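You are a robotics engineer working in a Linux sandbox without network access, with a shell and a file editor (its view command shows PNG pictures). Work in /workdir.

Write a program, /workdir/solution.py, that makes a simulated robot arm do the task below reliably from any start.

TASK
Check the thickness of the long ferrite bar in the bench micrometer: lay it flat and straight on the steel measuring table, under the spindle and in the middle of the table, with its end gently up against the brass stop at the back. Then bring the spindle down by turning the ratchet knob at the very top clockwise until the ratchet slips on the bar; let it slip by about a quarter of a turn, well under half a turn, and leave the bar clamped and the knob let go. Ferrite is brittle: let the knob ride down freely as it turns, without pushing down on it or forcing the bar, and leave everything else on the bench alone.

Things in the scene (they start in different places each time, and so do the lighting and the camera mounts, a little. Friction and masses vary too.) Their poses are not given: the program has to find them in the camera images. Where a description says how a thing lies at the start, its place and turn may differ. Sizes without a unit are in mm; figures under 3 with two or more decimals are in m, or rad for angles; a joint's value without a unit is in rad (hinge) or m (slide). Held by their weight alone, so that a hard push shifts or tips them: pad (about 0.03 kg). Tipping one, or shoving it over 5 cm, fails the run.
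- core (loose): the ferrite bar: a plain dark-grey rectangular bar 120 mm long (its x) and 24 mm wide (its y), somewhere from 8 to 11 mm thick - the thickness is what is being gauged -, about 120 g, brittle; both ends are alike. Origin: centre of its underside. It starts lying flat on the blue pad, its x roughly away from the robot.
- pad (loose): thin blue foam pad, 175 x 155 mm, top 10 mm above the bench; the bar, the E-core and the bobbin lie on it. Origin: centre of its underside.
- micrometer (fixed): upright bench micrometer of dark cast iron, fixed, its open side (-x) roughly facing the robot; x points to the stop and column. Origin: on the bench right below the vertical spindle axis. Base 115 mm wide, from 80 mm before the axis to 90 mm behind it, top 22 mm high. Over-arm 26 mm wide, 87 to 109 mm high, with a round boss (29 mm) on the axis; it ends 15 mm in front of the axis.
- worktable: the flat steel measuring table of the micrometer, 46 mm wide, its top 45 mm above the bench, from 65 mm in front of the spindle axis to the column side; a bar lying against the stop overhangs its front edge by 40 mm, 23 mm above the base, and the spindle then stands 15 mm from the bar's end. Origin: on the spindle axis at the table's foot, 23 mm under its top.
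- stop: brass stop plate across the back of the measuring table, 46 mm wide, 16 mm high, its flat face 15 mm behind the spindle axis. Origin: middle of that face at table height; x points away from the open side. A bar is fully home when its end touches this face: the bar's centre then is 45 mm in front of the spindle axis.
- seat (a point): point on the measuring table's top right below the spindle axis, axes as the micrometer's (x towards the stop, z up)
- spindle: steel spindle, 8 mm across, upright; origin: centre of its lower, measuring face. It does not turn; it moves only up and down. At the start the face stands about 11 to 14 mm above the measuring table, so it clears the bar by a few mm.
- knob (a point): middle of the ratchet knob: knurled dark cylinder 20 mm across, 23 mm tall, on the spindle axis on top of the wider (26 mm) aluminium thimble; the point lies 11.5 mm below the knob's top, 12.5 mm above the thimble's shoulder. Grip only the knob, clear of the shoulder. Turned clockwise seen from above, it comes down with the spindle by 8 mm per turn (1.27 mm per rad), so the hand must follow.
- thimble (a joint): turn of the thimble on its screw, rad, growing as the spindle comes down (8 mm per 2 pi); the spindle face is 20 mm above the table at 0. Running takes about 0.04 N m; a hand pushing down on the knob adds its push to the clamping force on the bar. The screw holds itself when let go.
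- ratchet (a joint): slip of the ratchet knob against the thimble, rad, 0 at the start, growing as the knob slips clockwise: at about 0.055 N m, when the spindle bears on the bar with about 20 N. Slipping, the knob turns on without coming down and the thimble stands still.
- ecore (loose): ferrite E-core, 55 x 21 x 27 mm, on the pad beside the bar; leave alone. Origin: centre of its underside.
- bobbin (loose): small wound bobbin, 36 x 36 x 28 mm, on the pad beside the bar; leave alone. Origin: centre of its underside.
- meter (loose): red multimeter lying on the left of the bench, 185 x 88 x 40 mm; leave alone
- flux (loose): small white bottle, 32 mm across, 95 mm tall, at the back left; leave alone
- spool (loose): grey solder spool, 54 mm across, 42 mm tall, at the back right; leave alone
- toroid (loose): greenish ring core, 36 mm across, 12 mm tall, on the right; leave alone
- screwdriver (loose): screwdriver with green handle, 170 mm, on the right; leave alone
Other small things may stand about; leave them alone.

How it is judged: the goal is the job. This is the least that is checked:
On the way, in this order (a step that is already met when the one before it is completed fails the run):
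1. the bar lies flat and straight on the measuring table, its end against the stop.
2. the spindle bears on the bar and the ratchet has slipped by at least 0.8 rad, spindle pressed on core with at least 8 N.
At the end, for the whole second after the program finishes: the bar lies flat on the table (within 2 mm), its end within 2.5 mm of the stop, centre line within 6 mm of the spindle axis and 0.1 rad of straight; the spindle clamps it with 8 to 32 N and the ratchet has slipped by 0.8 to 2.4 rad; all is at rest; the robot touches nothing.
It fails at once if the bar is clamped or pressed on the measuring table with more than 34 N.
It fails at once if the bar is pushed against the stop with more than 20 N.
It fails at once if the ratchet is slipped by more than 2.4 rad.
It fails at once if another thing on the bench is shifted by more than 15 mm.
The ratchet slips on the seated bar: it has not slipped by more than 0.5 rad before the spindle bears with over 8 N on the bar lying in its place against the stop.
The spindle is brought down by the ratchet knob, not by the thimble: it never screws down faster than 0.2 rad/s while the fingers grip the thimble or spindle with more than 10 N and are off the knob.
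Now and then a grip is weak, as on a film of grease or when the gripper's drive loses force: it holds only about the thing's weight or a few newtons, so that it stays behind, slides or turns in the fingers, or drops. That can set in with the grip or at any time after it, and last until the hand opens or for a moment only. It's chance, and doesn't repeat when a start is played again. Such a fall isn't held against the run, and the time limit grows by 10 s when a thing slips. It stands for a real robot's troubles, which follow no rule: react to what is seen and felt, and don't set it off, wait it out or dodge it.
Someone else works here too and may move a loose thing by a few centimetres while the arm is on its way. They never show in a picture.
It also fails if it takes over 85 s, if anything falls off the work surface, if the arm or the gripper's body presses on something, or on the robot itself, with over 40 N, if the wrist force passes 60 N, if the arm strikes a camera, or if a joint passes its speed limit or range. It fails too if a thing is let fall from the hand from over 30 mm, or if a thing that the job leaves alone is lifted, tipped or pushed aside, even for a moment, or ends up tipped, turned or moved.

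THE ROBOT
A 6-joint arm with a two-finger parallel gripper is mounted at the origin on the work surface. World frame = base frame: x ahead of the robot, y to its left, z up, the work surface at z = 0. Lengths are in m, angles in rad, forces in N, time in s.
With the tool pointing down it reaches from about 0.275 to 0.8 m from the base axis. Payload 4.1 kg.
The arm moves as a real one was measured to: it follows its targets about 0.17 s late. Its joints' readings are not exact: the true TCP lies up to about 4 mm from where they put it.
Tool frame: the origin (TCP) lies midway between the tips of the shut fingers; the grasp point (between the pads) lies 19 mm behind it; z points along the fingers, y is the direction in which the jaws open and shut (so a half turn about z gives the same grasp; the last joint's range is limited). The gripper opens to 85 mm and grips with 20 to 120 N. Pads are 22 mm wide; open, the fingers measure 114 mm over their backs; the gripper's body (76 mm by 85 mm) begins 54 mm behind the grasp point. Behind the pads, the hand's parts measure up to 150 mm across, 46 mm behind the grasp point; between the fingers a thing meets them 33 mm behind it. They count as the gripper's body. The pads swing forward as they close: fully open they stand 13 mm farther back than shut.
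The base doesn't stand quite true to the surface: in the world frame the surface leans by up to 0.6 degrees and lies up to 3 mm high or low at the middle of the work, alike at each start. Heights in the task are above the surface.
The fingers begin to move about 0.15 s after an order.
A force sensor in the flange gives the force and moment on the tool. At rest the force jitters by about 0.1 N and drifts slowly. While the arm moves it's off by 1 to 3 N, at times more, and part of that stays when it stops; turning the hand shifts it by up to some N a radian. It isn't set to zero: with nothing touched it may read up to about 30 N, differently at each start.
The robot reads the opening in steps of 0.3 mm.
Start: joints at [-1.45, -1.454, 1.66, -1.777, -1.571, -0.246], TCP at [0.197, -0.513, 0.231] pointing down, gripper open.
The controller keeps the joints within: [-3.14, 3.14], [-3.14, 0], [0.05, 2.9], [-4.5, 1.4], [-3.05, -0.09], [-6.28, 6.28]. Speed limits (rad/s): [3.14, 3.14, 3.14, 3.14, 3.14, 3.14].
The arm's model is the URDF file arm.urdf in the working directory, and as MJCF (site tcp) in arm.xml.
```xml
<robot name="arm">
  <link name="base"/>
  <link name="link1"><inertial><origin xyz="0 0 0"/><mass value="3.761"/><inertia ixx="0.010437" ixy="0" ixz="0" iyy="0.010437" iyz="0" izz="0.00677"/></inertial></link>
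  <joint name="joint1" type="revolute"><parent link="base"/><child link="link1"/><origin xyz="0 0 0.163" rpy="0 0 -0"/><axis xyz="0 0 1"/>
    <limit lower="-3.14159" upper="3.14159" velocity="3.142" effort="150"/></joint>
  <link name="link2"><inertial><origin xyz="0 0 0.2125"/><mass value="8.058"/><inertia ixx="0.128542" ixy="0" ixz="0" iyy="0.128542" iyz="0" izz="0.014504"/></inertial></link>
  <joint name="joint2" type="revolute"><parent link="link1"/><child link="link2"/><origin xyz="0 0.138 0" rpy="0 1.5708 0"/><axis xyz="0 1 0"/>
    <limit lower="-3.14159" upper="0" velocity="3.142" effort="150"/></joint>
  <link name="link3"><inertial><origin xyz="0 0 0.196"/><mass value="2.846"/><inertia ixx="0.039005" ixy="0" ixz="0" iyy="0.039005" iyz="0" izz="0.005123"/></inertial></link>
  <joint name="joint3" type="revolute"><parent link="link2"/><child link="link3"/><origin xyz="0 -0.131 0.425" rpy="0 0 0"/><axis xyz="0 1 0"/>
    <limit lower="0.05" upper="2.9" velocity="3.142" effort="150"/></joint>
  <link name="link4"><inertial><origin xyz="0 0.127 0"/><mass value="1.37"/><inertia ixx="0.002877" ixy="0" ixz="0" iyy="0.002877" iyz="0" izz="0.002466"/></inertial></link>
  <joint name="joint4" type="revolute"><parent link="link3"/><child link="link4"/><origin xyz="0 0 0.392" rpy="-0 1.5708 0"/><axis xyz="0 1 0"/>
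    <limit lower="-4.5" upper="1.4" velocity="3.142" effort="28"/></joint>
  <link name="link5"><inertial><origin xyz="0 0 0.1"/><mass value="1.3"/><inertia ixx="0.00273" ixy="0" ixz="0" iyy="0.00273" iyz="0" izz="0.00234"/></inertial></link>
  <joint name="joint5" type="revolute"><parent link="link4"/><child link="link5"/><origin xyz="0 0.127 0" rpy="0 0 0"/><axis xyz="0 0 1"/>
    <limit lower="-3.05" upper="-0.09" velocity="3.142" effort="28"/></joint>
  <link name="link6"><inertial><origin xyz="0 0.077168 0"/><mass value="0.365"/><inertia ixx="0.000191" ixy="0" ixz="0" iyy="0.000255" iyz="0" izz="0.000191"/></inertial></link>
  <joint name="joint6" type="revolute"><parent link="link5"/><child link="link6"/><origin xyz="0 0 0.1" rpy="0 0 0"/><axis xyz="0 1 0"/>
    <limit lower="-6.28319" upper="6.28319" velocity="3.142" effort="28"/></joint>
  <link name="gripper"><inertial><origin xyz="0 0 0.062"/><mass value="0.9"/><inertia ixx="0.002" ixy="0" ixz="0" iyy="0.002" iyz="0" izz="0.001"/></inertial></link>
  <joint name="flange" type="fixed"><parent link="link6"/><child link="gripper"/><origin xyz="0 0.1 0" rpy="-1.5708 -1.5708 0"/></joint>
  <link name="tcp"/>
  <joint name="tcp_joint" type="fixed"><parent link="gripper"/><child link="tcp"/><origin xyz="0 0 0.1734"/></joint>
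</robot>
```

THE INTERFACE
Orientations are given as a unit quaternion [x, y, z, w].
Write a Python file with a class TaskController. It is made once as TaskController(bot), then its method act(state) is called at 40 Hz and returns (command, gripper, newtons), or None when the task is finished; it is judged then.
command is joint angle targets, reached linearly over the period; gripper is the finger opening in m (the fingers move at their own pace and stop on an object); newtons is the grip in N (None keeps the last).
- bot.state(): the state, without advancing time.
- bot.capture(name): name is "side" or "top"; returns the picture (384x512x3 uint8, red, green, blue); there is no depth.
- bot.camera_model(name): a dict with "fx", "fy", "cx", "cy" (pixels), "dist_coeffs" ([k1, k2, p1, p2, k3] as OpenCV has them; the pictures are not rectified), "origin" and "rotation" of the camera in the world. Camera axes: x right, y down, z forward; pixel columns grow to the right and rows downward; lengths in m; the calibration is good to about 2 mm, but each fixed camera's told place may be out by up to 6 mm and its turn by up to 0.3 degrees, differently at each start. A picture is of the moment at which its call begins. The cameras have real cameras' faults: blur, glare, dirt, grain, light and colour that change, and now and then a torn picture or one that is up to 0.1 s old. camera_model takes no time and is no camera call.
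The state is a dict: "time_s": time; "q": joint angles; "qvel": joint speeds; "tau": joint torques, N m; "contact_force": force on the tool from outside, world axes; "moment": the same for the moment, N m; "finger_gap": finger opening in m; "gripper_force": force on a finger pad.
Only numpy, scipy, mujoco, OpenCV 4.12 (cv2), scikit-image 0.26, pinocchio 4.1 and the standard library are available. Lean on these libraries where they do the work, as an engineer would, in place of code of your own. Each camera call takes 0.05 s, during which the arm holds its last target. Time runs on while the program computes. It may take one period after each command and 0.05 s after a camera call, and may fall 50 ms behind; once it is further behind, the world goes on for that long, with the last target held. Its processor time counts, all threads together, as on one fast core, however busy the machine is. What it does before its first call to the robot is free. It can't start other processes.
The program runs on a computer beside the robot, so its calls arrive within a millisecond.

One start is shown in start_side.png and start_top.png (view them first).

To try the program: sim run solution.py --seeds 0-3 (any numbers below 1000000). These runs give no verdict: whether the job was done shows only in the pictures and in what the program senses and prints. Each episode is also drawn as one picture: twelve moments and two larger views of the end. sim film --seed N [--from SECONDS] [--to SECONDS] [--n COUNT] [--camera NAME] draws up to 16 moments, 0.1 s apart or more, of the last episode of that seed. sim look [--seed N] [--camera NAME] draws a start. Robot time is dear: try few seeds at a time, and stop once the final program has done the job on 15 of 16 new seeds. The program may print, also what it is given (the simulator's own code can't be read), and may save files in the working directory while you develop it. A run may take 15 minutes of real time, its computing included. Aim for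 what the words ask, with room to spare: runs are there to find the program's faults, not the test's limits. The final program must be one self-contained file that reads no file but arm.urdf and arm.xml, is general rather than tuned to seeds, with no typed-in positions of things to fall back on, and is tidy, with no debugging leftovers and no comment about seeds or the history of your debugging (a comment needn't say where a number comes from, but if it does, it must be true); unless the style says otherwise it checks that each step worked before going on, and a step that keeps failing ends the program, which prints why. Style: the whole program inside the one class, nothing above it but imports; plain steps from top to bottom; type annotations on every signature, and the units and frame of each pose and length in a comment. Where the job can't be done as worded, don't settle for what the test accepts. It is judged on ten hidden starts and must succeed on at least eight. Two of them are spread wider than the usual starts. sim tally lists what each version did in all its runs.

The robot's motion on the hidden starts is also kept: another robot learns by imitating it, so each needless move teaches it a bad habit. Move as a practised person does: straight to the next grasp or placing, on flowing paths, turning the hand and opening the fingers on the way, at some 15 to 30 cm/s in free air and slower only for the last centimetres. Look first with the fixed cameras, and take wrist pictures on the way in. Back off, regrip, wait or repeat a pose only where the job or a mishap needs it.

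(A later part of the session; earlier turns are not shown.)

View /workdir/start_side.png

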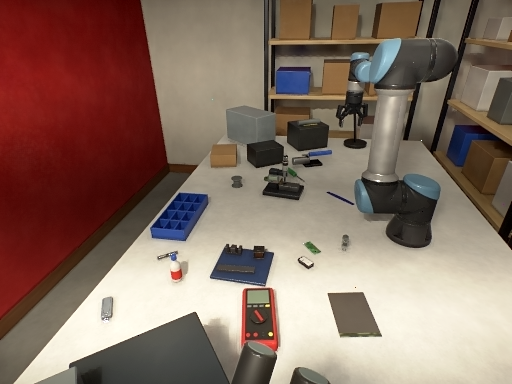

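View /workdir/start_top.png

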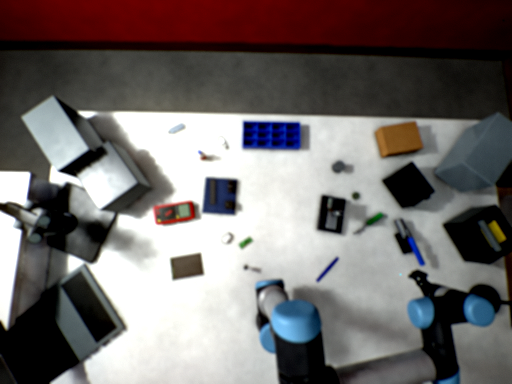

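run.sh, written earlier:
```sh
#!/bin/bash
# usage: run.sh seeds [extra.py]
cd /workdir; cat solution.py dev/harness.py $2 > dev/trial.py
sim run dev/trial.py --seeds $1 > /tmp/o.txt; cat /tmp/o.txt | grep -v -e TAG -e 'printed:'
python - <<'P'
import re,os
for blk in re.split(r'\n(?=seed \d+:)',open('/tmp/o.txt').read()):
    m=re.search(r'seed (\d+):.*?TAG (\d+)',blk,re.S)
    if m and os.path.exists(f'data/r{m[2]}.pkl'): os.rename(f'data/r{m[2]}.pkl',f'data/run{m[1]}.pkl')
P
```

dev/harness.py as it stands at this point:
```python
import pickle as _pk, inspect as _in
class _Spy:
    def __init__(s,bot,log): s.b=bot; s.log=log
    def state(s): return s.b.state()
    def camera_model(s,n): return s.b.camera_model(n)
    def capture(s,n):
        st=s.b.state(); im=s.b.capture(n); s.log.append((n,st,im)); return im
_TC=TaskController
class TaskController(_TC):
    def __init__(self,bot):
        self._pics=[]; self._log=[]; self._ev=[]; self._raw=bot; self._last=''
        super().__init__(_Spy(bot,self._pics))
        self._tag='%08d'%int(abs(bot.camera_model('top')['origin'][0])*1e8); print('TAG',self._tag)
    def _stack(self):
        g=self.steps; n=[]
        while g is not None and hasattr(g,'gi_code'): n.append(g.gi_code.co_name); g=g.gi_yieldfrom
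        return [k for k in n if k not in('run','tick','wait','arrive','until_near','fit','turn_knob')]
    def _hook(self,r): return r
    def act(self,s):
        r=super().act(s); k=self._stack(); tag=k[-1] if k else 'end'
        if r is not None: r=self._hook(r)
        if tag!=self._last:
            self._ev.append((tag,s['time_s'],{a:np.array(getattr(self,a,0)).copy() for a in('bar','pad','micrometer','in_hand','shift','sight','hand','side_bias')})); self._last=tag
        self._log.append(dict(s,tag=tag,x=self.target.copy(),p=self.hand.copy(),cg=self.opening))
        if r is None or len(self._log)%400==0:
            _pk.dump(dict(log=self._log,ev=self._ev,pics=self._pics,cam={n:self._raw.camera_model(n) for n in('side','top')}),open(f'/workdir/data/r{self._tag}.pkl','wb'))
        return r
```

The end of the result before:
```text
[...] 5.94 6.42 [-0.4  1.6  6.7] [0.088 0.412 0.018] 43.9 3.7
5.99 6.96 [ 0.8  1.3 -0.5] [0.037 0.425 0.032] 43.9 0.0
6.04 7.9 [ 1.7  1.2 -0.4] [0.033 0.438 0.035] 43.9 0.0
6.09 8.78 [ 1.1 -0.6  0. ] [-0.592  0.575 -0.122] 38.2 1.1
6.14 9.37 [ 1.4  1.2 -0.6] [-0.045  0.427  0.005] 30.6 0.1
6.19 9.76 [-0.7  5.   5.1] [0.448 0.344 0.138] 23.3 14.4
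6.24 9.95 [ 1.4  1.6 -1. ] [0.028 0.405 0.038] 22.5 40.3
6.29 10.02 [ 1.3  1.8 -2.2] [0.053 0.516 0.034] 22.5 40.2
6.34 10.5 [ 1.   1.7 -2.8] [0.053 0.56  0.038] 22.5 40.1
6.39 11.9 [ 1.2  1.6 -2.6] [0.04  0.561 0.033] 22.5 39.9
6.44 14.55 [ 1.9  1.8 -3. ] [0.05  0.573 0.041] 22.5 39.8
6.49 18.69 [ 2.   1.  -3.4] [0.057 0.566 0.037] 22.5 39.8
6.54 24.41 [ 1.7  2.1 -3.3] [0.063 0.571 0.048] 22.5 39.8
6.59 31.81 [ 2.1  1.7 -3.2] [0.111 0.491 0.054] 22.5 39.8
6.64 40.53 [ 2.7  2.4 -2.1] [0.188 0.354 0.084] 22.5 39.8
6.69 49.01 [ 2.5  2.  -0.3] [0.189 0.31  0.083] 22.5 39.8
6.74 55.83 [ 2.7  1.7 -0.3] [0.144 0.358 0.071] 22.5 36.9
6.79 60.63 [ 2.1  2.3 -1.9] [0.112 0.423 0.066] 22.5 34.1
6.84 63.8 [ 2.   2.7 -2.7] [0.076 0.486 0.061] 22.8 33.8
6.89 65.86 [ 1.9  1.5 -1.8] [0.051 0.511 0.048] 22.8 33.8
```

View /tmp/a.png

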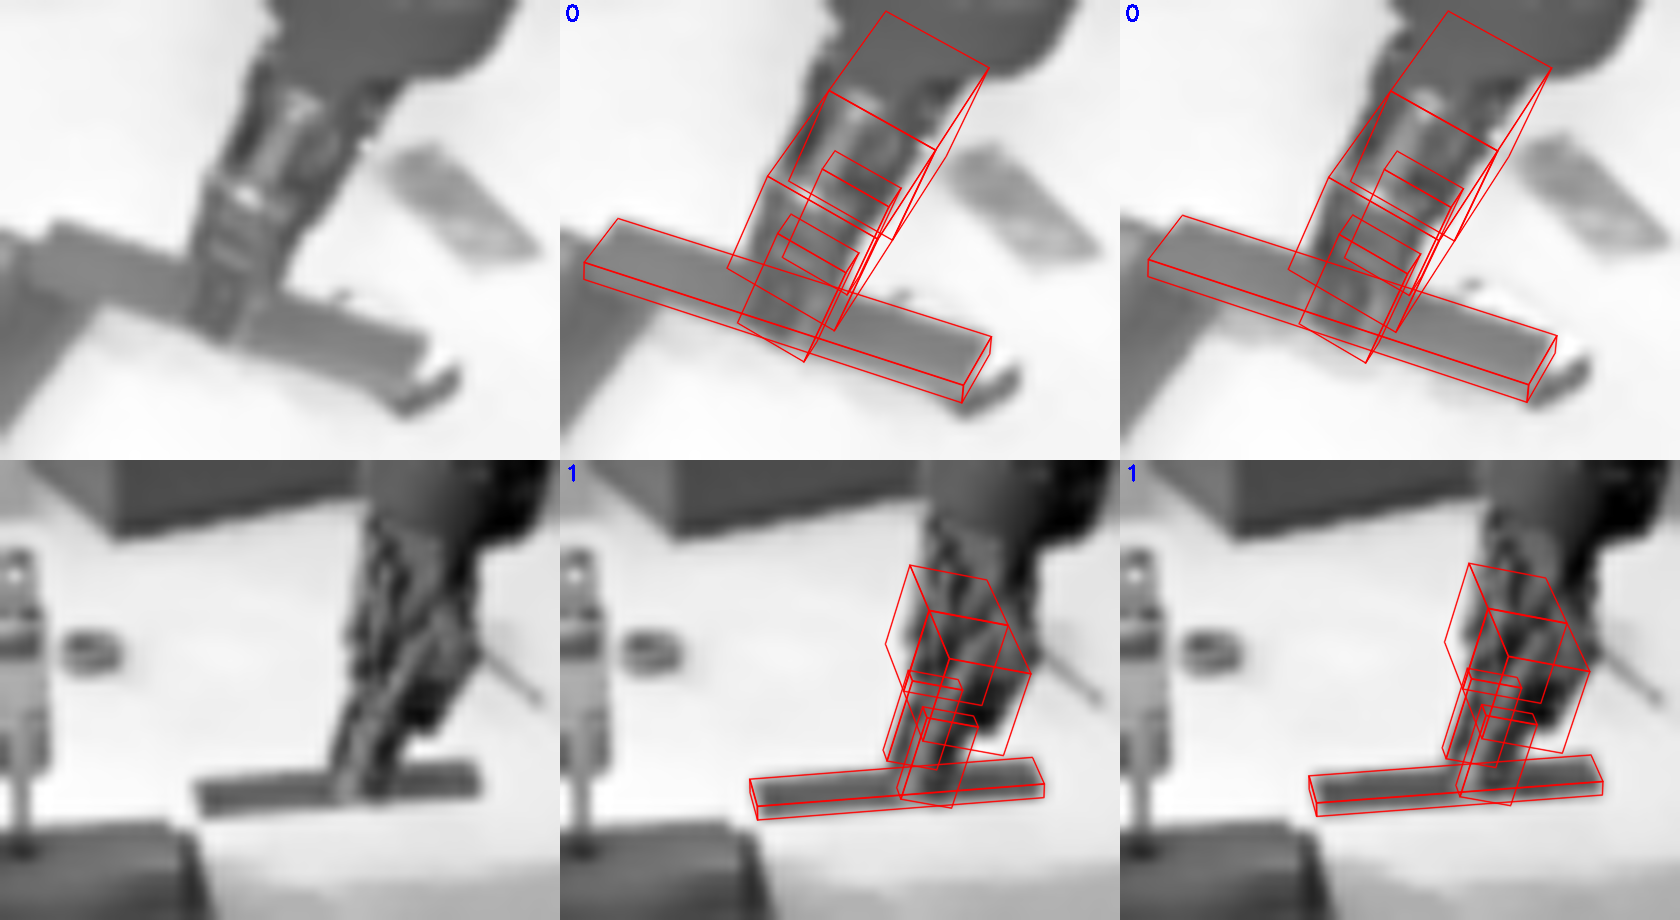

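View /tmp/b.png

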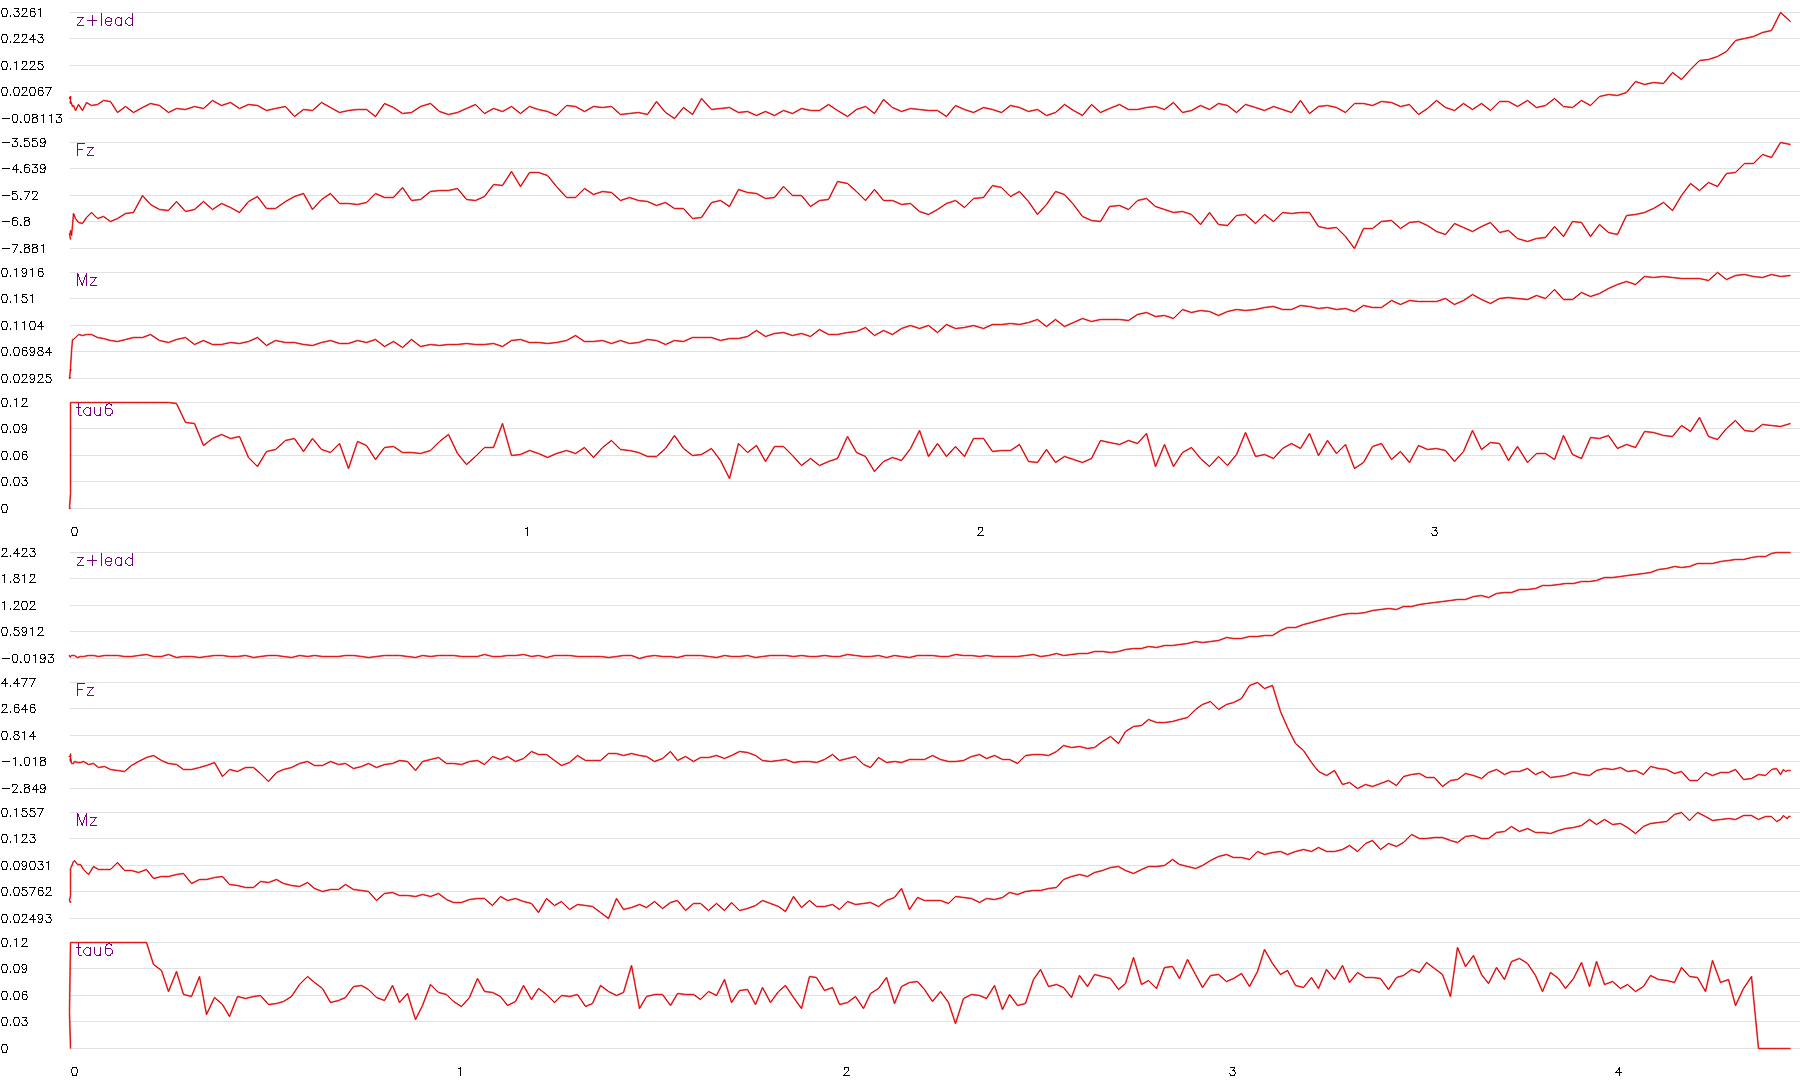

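```bash
cd /workdir; cat > dev/x1.py <<'E'
_T2=TaskController
class TaskController(_T2):
    def run(self):
        p=np.array([.42,-.2,.03,0,0]); self.follow([p+[0,0,.15,0,0],p],.3); yield from self.arrive(.002)
        z=.012
        for tilt,gap in((0,.0),(0,.024),(0,.044),(.17,.044),(.17,.024),(.26,.024)):
            self.opening=gap; self.follow([np.r_[p[:2],z,0,tilt]],.1); yield from self.arrive(.001); yield from self.wait(.3)
            self.follow([np.r_[p[:2],-.012,0,tilt]],.008,.05,.008); yield from self.wait(.3)
            while self.path is not None and self.state['gripper_force']<.2 and self.jolt()[2]<2: yield
            print(tilt,gap,round(self.hand[2]*1e3,2),self.state['gripper_force'],self.jolt().round(1)); z=self.hand[2]+.007
            self.halt([0,0,.007]); yield from self.wait(.3)
        for i in range(100):
            self.target[3]-=.8*self.PERIOD; yield
            if i==30: T=[]
            if i>30: T.append(self.state['tau'][5])
        print('free tau6',np.mean(T),np.std(T))
E
dev/run.sh 3 dev/x1.py
```

```text
seed 3: stopped at 5.81 s: the force at the wrist passed 60 N (5.81 s)
  peaks (forces smoothed over 0.04 s; joint_speed as a share of its limit): {'wrist_N': 64.36, 'joint_speed': 0.18}
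    0 0.0 -2.89 0.56370446784058 [-0.   0.1  0.8]
seed 3 drawn, picture: /workdir/pics/film_30_3.png
1 run
```

```bash
cd /workdir; sim film --seed 3 --from 3.5 --to 5.8 --n 8 --camera side; sed -i 's/len(self._log)%400==0/len(self._log)%getattr(self,"_every",400)==0/' dev/harness.py; ls pics
```

View /workdir/pics/film_30_3.png

```text
picture: /workdir/pics/part_0_3.png
film_27_0.png
film_29_0.png
film_29_1.png
film_30_3.png
look_1.png
look_2.png
part_0_3.png
```

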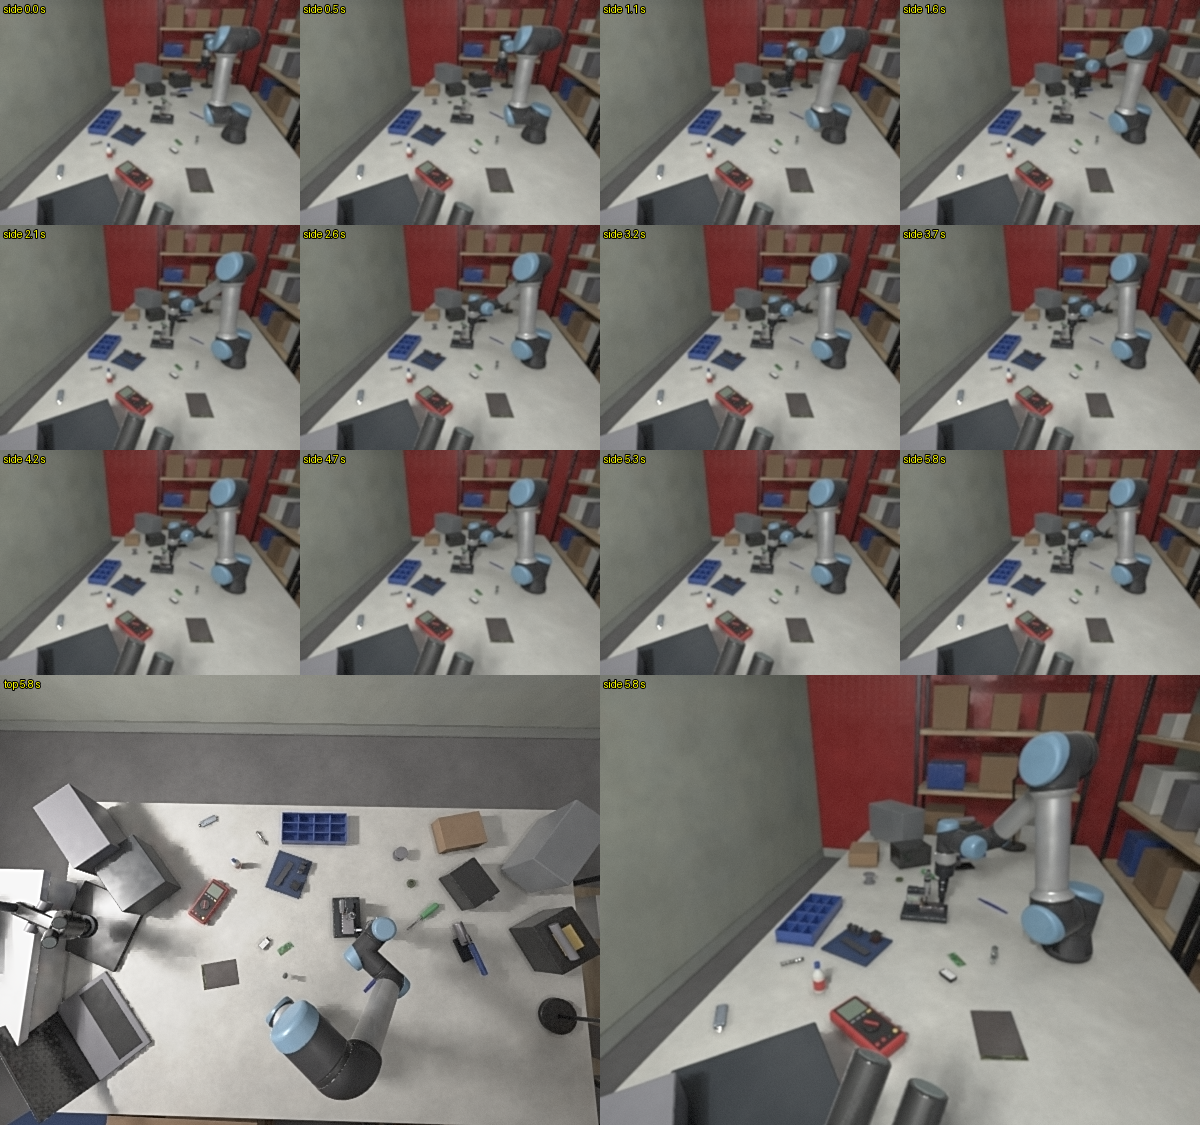

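```bash
cd /workdir; sed -i 's/\[.42,-.2,.03,0,0\]/[.45,-.25,.03,0,0]/; s/z=.012/z=.005/; s/for tilt,gap in((0,.0),/for tilt,gap in(/' dev/x1.py; dev/run.sh 0 dev/x1.py
```

```text
seed 0: ran (15.67 s)
  peaks (forces smoothed over 0.04 s; joint_speed as a share of its limit): {'wrist_N': 8.83, 'joint_speed': 0.28}
    0 0.024 -3.51 1.2491245474666357 [-0.7  0.4  1.8]
    0 0.044 -5.42 1.0139651829376817 [-0.3  0.   1.9]
    0.17 0.044 -4.13 0.9235446620732546 [-0.5 -0.3  2.1]
    0.17 0.024 -2.24 0.7997735403478146 [-0.5 -0.4  1.8]
    0.26 0.024 -1.52 1.0009000729769468 [-0.   0.5  2.2]
    free tau6 0.022278758272199377 0.012852165839302399
seed 0 drawn, picture: /workdir/pics/film_31_0.png
1 run
```

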